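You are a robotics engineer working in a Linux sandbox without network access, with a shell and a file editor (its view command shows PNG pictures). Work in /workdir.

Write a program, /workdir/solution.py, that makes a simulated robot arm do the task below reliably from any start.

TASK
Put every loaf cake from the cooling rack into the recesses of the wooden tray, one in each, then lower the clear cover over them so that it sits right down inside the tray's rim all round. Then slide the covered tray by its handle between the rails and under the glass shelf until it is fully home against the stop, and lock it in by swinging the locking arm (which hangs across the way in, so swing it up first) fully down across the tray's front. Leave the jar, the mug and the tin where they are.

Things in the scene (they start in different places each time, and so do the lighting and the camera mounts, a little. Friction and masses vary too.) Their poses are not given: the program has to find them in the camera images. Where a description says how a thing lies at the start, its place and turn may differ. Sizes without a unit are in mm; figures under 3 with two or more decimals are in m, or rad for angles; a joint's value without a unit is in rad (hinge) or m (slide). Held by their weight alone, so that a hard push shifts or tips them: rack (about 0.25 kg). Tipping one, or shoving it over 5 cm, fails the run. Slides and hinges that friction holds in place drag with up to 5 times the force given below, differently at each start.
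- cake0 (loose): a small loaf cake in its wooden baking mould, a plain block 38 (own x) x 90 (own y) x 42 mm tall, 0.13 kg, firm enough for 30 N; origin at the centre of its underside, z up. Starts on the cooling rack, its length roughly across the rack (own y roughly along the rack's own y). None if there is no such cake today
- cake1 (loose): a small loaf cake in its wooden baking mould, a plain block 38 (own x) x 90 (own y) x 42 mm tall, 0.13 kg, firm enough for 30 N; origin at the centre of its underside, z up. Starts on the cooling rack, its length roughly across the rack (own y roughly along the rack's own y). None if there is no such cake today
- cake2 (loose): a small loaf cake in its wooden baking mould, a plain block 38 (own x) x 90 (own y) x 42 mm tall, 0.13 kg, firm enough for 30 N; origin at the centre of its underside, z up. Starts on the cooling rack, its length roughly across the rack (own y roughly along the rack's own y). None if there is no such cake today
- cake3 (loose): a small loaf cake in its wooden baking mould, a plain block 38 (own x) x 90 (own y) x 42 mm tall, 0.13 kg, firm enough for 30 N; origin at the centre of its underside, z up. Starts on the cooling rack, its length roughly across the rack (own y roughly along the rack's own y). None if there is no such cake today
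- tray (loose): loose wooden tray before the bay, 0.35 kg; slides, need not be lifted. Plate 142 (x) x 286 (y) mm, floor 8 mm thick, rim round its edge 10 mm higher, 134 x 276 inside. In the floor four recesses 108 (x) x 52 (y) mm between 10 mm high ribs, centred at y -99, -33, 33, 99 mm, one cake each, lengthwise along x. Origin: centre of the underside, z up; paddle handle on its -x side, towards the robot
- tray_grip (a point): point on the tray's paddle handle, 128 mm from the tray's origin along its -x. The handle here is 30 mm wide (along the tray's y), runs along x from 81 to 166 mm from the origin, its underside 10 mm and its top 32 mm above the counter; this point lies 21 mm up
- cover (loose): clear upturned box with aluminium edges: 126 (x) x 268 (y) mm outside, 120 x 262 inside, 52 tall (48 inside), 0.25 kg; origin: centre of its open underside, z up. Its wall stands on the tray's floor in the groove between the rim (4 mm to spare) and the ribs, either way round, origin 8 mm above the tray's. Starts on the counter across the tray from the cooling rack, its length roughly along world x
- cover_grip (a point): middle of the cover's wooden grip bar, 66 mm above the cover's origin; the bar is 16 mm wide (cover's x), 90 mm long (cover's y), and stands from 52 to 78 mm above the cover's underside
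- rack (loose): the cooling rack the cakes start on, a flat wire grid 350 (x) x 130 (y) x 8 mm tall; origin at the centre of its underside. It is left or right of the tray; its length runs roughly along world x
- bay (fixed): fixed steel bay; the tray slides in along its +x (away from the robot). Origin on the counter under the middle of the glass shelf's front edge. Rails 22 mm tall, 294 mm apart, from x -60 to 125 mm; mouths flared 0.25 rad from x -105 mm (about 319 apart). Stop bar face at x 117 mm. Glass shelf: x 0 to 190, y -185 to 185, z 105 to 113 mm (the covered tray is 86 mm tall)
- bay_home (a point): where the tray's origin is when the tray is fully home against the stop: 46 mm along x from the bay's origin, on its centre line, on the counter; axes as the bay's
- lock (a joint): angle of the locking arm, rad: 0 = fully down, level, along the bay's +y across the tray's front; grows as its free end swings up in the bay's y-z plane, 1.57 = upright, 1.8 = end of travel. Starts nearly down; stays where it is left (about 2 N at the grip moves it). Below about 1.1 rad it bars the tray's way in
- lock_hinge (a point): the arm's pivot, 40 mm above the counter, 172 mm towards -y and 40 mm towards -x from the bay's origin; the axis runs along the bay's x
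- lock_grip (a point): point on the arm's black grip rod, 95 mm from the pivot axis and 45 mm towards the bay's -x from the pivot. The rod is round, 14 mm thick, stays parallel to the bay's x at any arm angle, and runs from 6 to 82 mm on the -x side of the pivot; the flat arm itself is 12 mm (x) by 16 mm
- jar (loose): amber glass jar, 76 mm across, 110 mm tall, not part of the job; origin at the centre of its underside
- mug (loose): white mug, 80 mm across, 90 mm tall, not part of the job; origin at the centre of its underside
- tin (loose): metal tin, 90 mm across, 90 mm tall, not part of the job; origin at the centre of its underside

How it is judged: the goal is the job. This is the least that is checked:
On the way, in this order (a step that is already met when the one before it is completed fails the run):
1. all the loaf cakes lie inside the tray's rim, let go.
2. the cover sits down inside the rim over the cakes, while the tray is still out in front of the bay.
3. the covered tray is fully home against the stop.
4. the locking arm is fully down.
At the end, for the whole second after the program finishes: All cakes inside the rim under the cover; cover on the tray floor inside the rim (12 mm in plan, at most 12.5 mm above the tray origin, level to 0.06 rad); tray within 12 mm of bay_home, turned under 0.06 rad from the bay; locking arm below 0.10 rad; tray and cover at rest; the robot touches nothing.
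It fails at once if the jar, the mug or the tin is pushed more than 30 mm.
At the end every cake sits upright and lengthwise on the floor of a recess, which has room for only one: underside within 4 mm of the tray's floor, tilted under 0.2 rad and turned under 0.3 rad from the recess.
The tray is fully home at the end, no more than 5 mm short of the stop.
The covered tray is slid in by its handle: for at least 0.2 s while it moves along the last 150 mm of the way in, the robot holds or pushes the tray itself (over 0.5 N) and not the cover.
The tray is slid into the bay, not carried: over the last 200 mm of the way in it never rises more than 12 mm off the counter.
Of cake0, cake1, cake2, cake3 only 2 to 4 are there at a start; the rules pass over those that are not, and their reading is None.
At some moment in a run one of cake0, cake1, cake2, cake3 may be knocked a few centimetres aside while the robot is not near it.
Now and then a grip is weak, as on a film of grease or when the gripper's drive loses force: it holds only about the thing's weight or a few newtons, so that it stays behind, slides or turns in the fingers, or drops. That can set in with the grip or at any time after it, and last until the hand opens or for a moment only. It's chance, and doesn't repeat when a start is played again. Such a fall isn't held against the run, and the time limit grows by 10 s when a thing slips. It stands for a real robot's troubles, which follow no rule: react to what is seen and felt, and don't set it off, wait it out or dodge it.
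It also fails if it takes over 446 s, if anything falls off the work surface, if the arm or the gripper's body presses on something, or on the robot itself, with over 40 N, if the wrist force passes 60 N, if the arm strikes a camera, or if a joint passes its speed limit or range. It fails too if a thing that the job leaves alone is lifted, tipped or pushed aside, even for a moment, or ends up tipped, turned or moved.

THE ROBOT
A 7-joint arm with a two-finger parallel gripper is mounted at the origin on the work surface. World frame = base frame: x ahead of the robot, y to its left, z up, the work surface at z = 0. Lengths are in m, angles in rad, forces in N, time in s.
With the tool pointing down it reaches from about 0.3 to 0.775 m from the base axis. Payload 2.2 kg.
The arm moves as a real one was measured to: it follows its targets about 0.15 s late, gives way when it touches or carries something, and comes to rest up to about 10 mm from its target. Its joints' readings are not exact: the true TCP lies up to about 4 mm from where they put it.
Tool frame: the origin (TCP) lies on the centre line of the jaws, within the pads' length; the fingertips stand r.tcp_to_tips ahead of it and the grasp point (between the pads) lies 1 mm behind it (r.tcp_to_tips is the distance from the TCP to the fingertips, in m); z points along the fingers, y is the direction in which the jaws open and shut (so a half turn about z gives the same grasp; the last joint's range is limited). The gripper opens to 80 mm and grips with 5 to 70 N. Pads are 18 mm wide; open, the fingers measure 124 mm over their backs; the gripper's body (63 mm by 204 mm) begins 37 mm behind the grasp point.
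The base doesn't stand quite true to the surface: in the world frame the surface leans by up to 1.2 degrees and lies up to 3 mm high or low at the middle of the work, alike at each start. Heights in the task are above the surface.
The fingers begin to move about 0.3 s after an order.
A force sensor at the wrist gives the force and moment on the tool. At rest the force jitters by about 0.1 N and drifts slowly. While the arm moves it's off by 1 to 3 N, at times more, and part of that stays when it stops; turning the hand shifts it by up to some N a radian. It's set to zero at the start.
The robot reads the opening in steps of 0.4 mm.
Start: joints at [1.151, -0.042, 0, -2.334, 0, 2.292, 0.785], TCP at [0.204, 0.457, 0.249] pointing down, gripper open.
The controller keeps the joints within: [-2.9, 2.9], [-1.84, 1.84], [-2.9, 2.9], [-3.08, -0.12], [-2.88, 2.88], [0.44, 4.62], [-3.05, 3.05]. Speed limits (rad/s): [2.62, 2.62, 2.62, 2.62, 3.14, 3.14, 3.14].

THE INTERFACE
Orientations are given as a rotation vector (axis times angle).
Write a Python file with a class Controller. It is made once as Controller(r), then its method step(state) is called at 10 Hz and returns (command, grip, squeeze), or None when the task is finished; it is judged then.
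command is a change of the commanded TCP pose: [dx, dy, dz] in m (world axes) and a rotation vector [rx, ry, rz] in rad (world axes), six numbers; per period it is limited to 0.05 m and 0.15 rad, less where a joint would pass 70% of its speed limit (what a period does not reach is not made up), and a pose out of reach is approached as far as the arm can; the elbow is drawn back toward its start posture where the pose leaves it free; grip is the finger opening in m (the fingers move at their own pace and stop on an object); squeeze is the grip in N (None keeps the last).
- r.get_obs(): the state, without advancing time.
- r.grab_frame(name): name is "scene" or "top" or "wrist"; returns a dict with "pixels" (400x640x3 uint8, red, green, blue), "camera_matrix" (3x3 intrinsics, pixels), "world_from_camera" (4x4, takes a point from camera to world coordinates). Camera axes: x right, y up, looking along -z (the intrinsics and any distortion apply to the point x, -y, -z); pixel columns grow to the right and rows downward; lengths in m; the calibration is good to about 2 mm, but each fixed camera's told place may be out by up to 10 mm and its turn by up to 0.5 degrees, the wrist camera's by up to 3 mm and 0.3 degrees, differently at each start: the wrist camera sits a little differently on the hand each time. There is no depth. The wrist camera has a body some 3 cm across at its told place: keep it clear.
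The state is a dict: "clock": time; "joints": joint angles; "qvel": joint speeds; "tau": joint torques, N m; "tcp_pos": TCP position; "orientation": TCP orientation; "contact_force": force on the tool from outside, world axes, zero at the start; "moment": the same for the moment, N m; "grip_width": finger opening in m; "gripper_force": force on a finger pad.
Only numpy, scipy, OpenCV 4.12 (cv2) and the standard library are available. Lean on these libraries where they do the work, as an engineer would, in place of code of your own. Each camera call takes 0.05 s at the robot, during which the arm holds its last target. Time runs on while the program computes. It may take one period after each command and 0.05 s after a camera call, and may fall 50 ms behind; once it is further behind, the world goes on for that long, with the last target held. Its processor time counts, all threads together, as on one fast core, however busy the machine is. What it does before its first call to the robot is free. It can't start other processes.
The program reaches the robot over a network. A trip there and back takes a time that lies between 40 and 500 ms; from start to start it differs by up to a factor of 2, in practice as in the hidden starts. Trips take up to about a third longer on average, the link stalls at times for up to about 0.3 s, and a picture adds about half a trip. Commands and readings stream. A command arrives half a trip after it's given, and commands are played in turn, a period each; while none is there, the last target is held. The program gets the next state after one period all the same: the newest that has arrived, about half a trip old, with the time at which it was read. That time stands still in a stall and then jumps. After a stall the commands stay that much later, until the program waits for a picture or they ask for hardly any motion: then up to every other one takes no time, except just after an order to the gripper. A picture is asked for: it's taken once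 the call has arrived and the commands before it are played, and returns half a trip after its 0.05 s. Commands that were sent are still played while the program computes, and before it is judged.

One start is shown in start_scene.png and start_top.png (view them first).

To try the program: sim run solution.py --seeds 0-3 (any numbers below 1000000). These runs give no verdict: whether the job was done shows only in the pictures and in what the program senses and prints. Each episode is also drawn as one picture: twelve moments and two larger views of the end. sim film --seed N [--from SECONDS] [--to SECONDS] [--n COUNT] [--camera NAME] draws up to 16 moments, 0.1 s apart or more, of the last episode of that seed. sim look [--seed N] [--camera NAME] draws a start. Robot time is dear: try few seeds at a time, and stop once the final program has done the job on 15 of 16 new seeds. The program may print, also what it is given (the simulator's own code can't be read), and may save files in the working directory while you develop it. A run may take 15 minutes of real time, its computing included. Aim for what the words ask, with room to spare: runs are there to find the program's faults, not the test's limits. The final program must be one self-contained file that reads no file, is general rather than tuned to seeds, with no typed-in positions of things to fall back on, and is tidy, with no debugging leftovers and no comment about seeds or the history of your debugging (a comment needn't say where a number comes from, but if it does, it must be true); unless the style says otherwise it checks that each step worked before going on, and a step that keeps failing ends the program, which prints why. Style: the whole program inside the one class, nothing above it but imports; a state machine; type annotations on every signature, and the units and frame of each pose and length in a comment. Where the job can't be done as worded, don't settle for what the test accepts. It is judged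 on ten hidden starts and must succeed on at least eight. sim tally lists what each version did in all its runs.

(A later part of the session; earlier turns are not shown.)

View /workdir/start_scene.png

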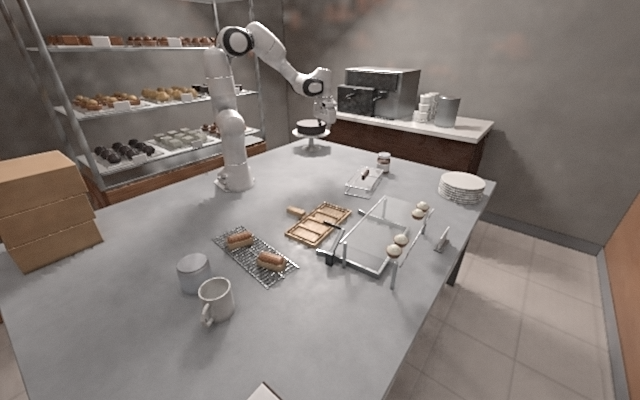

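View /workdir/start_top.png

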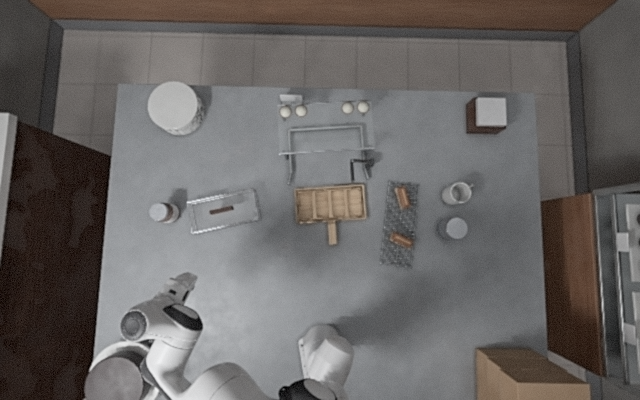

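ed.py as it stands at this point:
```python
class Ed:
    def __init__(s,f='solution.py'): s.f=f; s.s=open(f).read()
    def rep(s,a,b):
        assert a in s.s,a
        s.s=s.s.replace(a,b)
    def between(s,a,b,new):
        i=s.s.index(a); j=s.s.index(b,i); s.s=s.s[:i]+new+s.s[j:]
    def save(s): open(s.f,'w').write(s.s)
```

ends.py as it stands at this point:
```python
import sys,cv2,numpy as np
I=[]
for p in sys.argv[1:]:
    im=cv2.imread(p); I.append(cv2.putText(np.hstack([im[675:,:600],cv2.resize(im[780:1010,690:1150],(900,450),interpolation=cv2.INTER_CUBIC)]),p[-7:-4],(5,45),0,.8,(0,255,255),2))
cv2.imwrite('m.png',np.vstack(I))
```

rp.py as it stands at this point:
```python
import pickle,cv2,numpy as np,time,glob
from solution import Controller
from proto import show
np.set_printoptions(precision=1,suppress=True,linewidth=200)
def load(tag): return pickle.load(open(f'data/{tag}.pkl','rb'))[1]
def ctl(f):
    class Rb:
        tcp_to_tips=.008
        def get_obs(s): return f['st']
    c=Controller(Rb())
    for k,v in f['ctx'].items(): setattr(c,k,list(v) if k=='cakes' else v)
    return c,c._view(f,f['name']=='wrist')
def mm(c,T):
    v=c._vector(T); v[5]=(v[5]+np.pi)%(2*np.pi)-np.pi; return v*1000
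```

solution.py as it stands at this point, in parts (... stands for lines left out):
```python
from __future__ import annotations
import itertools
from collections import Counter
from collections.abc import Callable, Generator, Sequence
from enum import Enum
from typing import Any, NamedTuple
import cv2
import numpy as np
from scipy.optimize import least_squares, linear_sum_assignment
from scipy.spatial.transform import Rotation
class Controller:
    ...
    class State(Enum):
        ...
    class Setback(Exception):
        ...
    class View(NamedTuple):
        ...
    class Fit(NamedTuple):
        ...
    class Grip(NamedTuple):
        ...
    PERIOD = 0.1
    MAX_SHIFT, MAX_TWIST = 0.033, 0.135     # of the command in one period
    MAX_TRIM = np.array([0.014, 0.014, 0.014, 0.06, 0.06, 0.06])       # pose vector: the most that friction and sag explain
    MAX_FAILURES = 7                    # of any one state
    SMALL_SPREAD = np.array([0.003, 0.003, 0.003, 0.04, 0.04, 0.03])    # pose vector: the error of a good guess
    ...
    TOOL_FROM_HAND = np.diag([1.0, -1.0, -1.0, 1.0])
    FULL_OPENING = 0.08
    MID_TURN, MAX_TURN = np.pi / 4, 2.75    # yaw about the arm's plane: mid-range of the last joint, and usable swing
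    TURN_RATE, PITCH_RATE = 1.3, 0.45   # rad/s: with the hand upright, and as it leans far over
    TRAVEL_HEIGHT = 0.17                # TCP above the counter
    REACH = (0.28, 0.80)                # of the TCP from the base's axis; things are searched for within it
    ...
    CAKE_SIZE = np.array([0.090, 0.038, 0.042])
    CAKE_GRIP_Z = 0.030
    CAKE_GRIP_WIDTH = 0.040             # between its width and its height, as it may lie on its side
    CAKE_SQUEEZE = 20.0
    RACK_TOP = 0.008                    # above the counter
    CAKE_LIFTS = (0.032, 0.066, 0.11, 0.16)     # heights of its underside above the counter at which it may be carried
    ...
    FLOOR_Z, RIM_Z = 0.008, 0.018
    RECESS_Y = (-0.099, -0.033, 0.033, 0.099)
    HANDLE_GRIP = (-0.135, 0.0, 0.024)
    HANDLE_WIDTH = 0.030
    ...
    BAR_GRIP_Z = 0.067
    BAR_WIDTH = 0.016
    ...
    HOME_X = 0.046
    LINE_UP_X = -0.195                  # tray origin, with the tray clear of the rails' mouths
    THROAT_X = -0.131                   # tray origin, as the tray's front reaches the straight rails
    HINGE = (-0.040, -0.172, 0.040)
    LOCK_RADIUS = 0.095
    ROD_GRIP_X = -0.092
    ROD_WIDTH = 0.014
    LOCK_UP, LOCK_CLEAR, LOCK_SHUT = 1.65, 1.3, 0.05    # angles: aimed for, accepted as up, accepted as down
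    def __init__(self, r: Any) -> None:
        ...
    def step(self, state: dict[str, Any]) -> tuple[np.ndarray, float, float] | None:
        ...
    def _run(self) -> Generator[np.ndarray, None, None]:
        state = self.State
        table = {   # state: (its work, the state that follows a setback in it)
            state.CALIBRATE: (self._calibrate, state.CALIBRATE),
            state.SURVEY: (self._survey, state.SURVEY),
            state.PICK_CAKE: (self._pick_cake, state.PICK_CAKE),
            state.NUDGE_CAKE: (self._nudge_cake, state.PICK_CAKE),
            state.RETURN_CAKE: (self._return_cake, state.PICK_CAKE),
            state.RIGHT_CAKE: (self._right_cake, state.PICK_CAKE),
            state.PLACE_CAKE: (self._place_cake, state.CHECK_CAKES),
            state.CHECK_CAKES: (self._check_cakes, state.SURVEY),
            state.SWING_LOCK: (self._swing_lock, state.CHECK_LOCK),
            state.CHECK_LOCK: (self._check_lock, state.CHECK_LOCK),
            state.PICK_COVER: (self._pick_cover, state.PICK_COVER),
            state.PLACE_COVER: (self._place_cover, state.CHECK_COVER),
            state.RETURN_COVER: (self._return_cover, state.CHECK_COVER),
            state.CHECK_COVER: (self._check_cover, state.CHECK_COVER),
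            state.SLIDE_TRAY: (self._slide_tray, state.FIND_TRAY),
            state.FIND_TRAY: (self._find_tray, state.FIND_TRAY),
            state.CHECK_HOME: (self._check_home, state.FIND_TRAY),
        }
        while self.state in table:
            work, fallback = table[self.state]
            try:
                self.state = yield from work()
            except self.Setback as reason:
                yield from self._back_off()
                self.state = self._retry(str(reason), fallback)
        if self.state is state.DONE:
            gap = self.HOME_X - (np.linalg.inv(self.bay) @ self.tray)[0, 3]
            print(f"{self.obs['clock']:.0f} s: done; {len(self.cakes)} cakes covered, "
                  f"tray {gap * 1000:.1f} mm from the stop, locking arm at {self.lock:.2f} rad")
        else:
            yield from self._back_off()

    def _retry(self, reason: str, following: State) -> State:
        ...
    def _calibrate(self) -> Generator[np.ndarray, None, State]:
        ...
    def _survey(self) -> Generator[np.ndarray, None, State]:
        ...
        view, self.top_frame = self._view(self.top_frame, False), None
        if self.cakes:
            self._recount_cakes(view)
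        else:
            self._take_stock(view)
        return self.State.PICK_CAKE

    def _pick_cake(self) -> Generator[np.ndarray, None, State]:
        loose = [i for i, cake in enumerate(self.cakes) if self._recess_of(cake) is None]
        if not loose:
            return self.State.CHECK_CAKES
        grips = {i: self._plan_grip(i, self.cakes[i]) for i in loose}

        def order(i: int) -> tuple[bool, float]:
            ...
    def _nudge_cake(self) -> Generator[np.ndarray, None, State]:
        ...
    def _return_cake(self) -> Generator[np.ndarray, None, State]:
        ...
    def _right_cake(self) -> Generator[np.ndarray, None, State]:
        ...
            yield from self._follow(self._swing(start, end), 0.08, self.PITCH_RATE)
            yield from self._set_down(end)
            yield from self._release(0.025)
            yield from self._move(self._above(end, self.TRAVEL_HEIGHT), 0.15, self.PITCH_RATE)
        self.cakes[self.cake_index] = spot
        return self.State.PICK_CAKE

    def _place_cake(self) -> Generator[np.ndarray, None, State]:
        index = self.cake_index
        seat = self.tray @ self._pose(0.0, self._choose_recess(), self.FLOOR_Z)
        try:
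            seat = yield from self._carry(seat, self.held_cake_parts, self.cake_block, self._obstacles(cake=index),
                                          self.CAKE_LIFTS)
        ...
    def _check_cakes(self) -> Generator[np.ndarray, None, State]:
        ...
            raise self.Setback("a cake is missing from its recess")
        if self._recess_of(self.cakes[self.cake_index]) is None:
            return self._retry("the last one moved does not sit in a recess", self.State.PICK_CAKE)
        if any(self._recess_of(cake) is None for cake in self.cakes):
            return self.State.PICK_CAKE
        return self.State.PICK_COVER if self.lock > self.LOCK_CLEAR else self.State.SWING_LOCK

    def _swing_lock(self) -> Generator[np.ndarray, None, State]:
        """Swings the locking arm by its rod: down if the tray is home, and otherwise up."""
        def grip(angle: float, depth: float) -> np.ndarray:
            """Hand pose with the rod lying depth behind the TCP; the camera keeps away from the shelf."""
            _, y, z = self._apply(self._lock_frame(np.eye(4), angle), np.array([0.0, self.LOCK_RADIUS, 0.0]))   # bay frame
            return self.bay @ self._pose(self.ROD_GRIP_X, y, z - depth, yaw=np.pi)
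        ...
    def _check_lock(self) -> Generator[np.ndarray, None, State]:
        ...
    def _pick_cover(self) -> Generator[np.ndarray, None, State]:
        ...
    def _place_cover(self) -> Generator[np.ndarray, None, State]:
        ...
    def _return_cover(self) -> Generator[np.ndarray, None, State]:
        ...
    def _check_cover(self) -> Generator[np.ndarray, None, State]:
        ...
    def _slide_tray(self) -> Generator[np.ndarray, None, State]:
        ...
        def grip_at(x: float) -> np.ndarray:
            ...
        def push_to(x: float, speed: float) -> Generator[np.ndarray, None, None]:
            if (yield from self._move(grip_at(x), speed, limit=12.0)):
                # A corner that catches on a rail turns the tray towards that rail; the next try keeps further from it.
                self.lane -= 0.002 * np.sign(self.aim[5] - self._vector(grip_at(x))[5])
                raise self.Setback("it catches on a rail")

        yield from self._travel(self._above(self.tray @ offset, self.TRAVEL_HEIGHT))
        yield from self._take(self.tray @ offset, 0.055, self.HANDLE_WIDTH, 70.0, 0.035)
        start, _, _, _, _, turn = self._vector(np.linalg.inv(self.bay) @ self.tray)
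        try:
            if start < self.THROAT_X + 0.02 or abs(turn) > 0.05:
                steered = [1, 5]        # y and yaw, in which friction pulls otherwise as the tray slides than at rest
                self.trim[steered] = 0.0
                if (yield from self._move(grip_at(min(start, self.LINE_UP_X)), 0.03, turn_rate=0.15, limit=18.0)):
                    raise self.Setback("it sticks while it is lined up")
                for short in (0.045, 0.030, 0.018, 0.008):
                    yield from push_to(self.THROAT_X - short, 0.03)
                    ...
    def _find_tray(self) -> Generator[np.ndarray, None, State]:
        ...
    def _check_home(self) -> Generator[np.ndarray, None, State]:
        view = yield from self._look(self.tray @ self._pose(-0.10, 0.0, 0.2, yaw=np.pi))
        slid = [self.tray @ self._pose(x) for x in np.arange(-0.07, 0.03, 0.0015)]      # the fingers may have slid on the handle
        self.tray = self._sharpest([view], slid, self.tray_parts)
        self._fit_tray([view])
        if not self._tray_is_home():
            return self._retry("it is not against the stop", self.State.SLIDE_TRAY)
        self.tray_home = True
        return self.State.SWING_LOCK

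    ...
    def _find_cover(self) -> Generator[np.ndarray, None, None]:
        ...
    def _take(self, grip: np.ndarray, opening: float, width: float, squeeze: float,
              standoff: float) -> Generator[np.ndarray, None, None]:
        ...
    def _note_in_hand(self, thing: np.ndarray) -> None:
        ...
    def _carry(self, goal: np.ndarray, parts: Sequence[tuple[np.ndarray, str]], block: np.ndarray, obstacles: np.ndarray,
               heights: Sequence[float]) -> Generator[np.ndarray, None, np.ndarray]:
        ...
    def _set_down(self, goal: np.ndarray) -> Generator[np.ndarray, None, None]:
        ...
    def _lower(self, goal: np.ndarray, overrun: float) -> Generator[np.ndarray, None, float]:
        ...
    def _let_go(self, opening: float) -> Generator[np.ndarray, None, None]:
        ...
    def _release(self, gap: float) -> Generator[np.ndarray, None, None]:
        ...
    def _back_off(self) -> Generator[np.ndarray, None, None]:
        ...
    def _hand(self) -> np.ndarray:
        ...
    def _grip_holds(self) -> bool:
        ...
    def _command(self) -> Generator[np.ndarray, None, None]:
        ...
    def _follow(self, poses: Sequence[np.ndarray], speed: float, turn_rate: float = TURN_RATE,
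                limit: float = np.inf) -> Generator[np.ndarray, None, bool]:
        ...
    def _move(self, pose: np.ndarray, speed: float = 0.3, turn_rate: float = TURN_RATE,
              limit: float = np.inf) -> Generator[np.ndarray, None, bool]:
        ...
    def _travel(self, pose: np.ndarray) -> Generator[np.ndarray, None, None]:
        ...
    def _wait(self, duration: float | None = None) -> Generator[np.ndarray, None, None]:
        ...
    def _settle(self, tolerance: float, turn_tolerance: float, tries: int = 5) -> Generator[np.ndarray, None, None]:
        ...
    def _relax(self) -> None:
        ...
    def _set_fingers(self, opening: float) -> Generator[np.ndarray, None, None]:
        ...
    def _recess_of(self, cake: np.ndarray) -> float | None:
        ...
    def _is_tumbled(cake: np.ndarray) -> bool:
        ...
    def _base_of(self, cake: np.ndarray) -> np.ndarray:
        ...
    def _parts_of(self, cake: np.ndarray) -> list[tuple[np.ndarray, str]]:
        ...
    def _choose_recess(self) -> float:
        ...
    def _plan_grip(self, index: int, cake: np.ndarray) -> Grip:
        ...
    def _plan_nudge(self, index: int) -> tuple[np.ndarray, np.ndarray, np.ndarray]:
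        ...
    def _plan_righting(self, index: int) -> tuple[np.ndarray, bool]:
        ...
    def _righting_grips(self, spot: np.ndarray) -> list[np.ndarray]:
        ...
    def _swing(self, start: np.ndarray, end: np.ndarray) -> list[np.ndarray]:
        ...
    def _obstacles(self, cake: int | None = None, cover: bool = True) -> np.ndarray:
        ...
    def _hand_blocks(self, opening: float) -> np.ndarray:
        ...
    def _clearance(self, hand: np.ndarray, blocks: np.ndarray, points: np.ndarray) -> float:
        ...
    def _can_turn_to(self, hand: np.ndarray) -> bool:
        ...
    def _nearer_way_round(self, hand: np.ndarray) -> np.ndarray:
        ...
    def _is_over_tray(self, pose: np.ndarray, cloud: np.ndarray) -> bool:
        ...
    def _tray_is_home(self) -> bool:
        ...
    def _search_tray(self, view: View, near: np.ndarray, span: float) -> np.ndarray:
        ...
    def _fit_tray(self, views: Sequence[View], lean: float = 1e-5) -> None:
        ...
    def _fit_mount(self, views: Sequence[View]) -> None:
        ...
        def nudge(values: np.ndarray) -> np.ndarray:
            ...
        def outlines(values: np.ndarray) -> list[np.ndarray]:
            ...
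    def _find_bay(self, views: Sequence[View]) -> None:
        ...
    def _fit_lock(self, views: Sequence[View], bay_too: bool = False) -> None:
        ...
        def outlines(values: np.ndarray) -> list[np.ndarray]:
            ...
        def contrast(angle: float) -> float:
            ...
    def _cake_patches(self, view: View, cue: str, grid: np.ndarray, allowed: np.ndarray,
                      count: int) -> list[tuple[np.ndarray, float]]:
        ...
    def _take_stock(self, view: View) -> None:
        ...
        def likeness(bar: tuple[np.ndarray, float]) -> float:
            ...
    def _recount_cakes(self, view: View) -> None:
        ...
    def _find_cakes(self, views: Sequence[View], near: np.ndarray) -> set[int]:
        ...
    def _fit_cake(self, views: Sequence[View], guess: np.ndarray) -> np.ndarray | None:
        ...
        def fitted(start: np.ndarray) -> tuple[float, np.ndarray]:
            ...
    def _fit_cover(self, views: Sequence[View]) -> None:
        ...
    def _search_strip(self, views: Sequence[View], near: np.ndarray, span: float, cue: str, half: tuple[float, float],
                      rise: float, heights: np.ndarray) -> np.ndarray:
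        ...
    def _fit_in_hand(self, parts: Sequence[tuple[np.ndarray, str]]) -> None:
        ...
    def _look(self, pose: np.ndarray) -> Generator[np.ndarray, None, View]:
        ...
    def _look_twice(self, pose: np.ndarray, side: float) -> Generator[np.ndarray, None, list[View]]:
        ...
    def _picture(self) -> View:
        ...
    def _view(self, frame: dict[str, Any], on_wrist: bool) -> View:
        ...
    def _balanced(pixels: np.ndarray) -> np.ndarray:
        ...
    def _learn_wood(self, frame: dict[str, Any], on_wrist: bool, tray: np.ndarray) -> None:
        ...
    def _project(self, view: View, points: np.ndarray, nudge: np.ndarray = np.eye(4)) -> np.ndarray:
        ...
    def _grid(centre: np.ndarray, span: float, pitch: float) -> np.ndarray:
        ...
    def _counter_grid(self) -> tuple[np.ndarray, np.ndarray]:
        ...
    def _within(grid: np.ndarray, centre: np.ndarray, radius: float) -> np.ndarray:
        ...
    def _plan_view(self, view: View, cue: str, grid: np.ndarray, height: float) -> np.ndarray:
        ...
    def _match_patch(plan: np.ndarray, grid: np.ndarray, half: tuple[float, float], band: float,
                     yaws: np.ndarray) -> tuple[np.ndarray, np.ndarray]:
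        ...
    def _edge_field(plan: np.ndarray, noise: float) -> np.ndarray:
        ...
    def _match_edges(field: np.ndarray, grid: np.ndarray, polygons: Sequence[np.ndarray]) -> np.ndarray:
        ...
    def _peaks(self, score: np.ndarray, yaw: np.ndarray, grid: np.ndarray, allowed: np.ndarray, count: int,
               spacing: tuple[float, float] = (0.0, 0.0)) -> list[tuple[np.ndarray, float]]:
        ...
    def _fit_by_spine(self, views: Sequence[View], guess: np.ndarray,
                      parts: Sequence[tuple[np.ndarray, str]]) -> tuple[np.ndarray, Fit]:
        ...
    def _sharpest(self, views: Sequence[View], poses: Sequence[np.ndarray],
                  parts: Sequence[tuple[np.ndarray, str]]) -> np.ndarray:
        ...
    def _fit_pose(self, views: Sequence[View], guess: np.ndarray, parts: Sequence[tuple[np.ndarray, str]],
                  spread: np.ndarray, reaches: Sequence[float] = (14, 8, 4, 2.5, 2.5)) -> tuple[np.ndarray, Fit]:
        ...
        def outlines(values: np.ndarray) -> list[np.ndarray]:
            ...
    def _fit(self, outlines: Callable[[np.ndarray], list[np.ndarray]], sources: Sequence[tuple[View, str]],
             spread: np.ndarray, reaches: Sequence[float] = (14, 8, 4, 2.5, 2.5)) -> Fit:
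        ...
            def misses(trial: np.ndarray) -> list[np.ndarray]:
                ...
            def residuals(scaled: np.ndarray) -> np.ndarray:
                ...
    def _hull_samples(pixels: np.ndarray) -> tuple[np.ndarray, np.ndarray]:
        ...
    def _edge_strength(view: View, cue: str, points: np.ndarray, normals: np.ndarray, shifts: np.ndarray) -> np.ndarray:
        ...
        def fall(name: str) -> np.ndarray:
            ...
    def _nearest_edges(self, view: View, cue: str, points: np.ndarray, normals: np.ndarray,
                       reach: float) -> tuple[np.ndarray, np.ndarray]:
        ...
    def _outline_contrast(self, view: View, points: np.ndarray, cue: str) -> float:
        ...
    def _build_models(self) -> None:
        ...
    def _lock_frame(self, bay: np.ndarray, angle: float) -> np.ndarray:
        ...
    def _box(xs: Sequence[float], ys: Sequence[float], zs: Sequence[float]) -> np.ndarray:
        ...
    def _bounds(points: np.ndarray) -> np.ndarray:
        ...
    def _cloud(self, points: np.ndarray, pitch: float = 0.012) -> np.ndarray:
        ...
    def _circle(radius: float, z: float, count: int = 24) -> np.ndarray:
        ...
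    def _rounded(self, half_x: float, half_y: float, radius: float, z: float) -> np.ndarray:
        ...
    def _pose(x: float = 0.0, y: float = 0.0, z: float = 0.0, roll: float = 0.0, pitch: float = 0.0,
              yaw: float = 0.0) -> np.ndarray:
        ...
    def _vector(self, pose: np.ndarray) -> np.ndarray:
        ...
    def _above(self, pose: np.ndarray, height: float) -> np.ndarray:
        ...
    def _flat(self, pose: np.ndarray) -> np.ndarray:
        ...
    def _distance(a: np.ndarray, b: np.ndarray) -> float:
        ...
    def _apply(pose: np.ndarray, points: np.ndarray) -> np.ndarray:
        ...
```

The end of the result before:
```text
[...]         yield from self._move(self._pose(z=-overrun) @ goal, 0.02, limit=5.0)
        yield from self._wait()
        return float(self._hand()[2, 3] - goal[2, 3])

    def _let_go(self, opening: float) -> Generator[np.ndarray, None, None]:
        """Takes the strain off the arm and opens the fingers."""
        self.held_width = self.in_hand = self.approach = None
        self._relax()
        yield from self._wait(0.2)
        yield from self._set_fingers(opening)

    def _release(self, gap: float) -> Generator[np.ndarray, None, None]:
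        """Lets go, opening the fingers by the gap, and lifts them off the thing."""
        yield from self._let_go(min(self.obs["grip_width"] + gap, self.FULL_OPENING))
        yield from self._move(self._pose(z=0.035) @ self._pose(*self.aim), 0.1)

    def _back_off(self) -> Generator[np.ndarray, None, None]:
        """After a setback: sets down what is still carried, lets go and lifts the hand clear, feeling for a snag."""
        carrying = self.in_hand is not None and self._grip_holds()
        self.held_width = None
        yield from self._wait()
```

```bash
cd /workdir && python3 - <<'E'
from ed import Ed
e=Ed()
e.rep('''        slid = [self.tray @ self._pose(x) for x in np.arange(-0.07, 0.03, 0.0015)]      # the fingers may have slid on the handle
        self.tray = self._sharpest([view], slid, self.tray_parts)
''','''        shifts = np.arange(-0.07, 0.03, 0.0015)     # along the tray's x: the fingers may have slid on the handle
        self.tray = self._sharpest([view], [self.tray @ self._pose(x) for x in shifts], self.tray_parts)
''')
e.rep('''                steered = [1, 5]        # y and yaw, in which friction pulls otherwise as the tray slides than at rest
''','''                steered = [1, 5]        # y and yaw: friction acts differently on the move, so they are trimmed between pushes
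''')
e.rep('''                for short in (0.045, 0.030, 0.018, 0.008):
''','''                for short in (0.045, 0.030, 0.018, 0.008):      # of the straight rails, along the bay's x
''')
e.save()
E
python3 - <<'E'
import ast,re
src=open('/workdir/solution.py').read(); t=ast.parse(src)
print([type(n).__name__ for n in t.body])
for n in ast.walk(t):
    if isinstance(n,ast.FunctionDef):
        if n.returns is None or any(a.annotation is None for a in n.args.args if a.arg!='self'): print('unannotated',n.name)
        if n.name.startswith('_') and len(re.findall(r'\b'+n.name+r'\b',src))<2: print('unused',n.name)
for c in set(re.findall(r'\b[A-Z][A-Z_]{3,}\b',src))|set(re.findall(r'self\.(\w+)',src)):
    if len(re.findall(r'\b'+c+r'\b',src))<2: print('once',c)
print(max(map(len,src.splitlines())), re.findall(r'(?i)seed|debug|open\(',src))
E
sim run solution.py --seeds 104-107
```

```text
['ImportFrom', 'Import', 'ImportFrom', 'ImportFrom', 'ImportFrom', 'ImportFrom', 'Import', 'Import', 'ImportFrom', 'ImportFrom', 'ClassDef']
unused __init__
130 []
seed 104: ran (260.11 s, 13.87 s of it while the program computed)
  peaks (forces smoothed over 0.04 s; joint_speed as a share of its limit): {'wrist_N': 24.04, 'joint_speed': 0.45}
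  printed:
    258 s: done; 4 cakes covered, tray 0.7 mm from the stop, locking arm at -0.01 rad
seed 105: ran (220.21 s, 9.75 s of it while the program computed)
  peaks (forces smoothed over 0.04 s; joint_speed as a share of its limit): {'wrist_N': 20.54, 'joint_speed': 0.53}
  printed:
    46 s: trouble trying to check the cakes: the last one moved does not sit in a recess
    219 s: done; 3 cakes covered, tray -1.2 mm from the stop, locking arm at -0.01 rad
seed 106: ran (223.2 s, 8.89 s of it while the program computed)
  peaks (forces smoothed over 0.04 s; joint_speed as a share of its limit): {'wrist_N': 19.62, 'joint_speed': 0.55}
  printed:
    222 s: done; 3 cakes covered, tray -0.2 mm from the stop, locking arm at -0.01 rad
seed 107: ran (179.58 s, 7.68 s of it while the program computed)
  peaks (forces smoothed over 0.04 s; joint_speed as a share of its limit): {'wrist_N': 20.18, 'joint_speed': 0.58}
  printed:
    69 s: trouble trying to check the cakes: the last one moved does not sit in a recess
    178 s: done; 2 cakes covered, tray 0.6 mm from the stop, locking arm at -0.02 rad
seed 104 drawn, picture: /workdir/pics/film_29_104.png
seed 105 drawn, picture: /workdir/pics/film_29_105.png
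seed 106 drawn, picture: /workdir/pics/film_29_106.png
seed 107 drawn, picture: /workdir/pics/film_29_107.png
4 run
```

```bash
cd /workdir && python3 ends.py pics/film_29_10[4-7].png; sim film --seed 105 --from 36 --to 53 --n 8 --camera wrist;  sim film --seed 107 --from 58 --to 76 --n 8 --camera wrist; python3 -c "
import cv2,numpy as np,glob
cv2.imwrite('m3.png',np.vstack([cv2.imread(sorted(glob.glob('pics/part_*_%d.png'%s))[-1]) for s in (105,107)]))"
```

View /workdir/m.png

View /workdir/m3.png

```text
picture: /workdir/pics/part_7_105.png
picture: /workdir/pics/part_8_107.png
```

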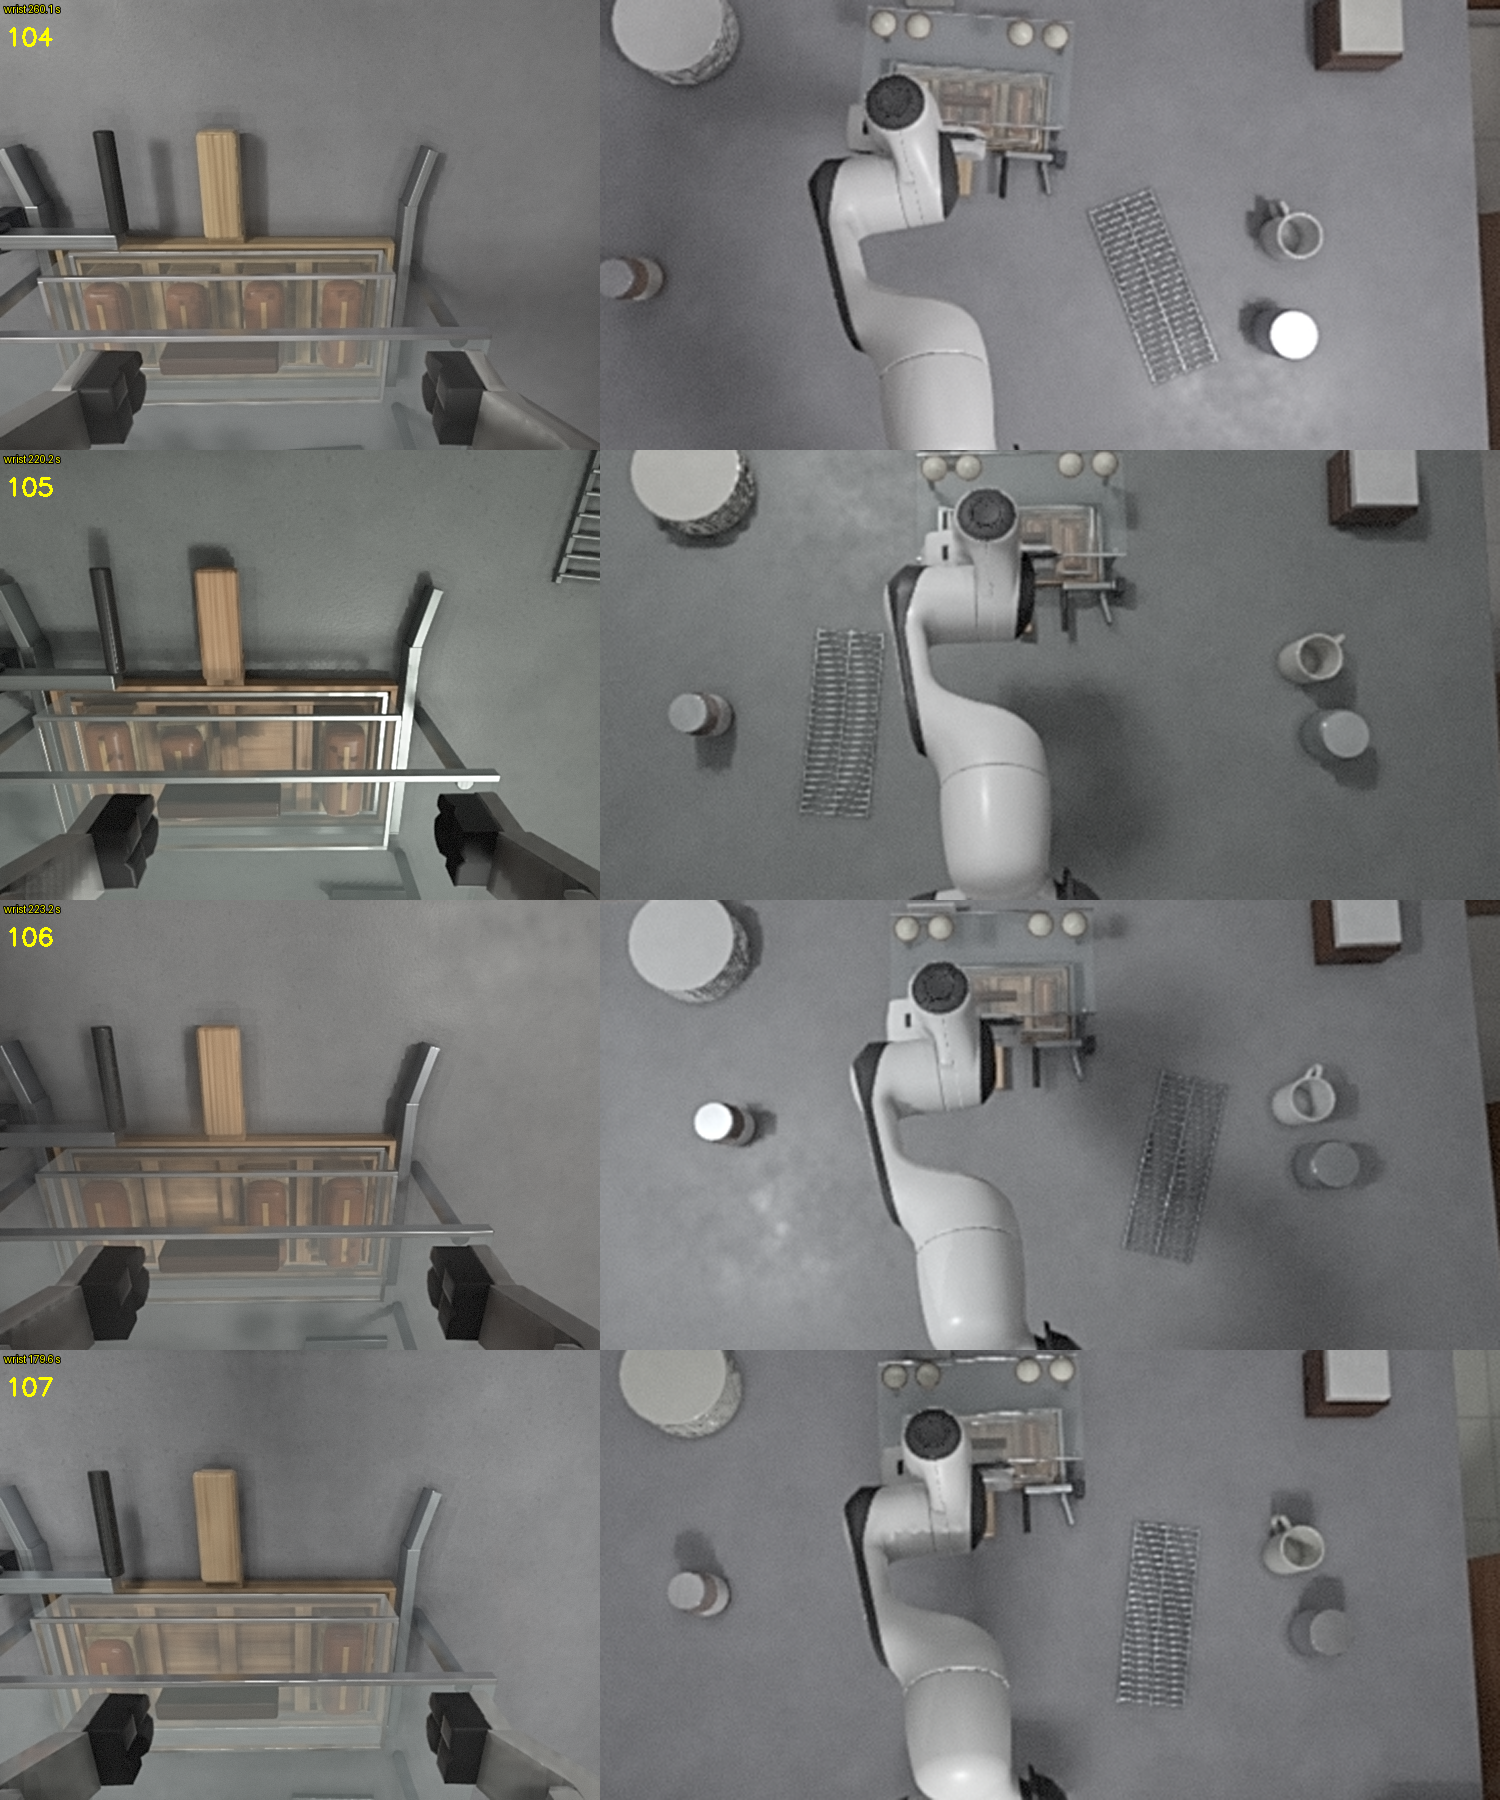

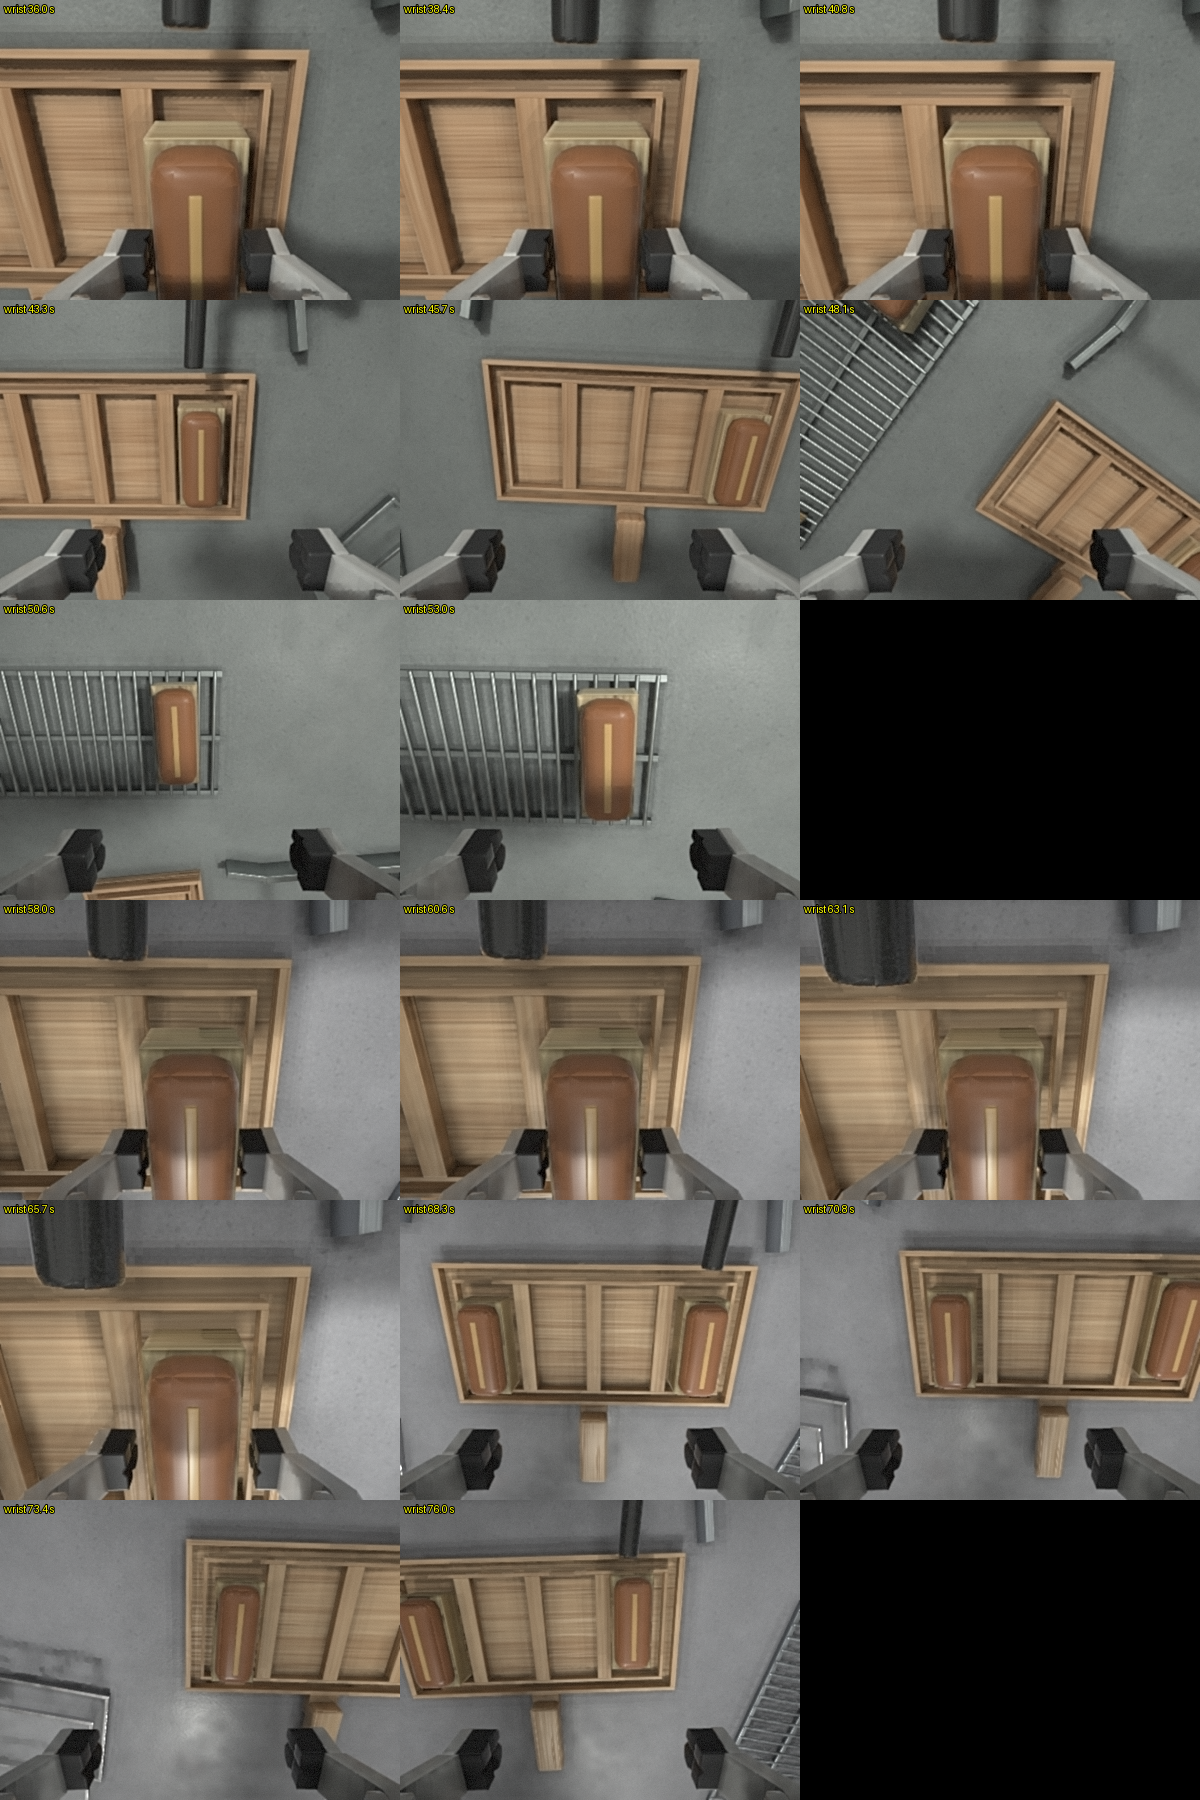

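```bash
cd /workdir && grep -h ' lag ' data/*.txt | sed -E 's/.*lag ([0-9.]+).* tray (\[[^]]*\]).*rel (\[[^]]*\]) lock ([0-9.]+).*/\1 \2 \3 \4/'; cat > t16.py <<'E'
from rp import *
import os
for p in sorted(glob.glob('data/[0-9]*.pkl')):
    L,F=pickle.load(open(p,'rb'))
    fs=[f for f in F if 'ctx' in f and f.get('cur')=='_place_cake']
    if not fs: continue
    try: c,_=ctl(fs[0])
    except Exception as e: continue
    rod=c._apply(c._lock_frame(c.bay,c.lock),c.lock_cloud); best=9
    for st,aim,h,op,cur in L:
        if cur in('_place_cake','_pick_cake'):
            cam=(c._pose(*h)@c.mount)[:3,3]; best=min(best,np.linalg.norm(rod-cam,axis=1).min())
        if cur=='_swing_lock': break
    print(p,round(c.lock,2),'camera centre to lock %.0f mm'%(best*1000))
E
python3 t16.py
```

```text
0.78 [560.  117.3   0.    0.    0.  -25.9] [-191.6    2.8    0.4    0.    -0.    56.6] 0.572
0.73 [561.6  -6.9   0.    0.    0.   35.1] [-192.9    9.7   -0.5   -2.    -5.2  -32.2] 0.439
0.71 [ 536.3  107.5    0.     0.     0.  -116.2] [-197.1   -1.9   -0.9   -4.3   -4.4  -45.1] 0.571
0.73 [554.6  11.9   0.    0.    0.  -23.8] [-196.3   -0.1    0.2    0.    -0.     9.3] 0.546
0.7 [554.4 -19.    0.    0.    0.   79.2] [-200.    12.4   -0.3   -0.    -0.    45.6] 0.311
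0.75 [ 551.9   59.1    0.     0.     0.  -109. ] [-196.2    8.7   -0.3   -0.    -0.   -38.1] 0.241
0.87 [ 553.2   31.5    0.     0.     0.  -136.1] [-197.2    5.5   -0.9   -0.7   -4.2  -61.9] 0.148
0.71 [568.9 -18.1   0.    0.    0.  110.6] [-195.    10.4   -0.3   -0.    -0.    56.8] 0.137
0.68 [569.  -46.2   0.    0.    0.  -51.4] [-195.9  -10.7    0.1   -0.    -0.   -47.4] 0.474
0.89 [551.   46.1   0.    0.    0.   27.7] [-197.7   -6.2   -0.4   -0.    -0.   -34. ] 0.512
0.82 [557.9  49.5   0.    0.    0.    0.2] [-202.6    9.7   -0.5    0.    -0.    44.2] 0.336
0.69 [ 557.3   63.4    0.     0.     0.  -111.1] [-205.8   11.2   -0.7   -0.    -0.   -71.5] 0.453
data/003993.pkl 0.57 camera centre to lock 23 mm
data/069797.pkl 0.44 camera centre to lock 34 mm
data/256475.pkl 0.57 camera centre to lock 156 mm
data/385238.pkl 0.55 camera centre to lock 49 mm
data/472554.pkl 0.31 camera centre to lock 159 mm
data/485152.pkl 0.24 camera centre to lock 72 mm
data/557126.pkl 0.15 camera centre to lock 62 mm
data/563096.pkl 0.14 camera centre to lock 64 mm
data/627623.pkl 0.47 camera centre to lock 160 mm
data/656718.pkl 0.51 camera centre to lock 56 mm
data/658341.pkl 0.34 camera centre to lock 47 mm
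data/694106.pkl 0.45 camera centre to lock 172 mm
```

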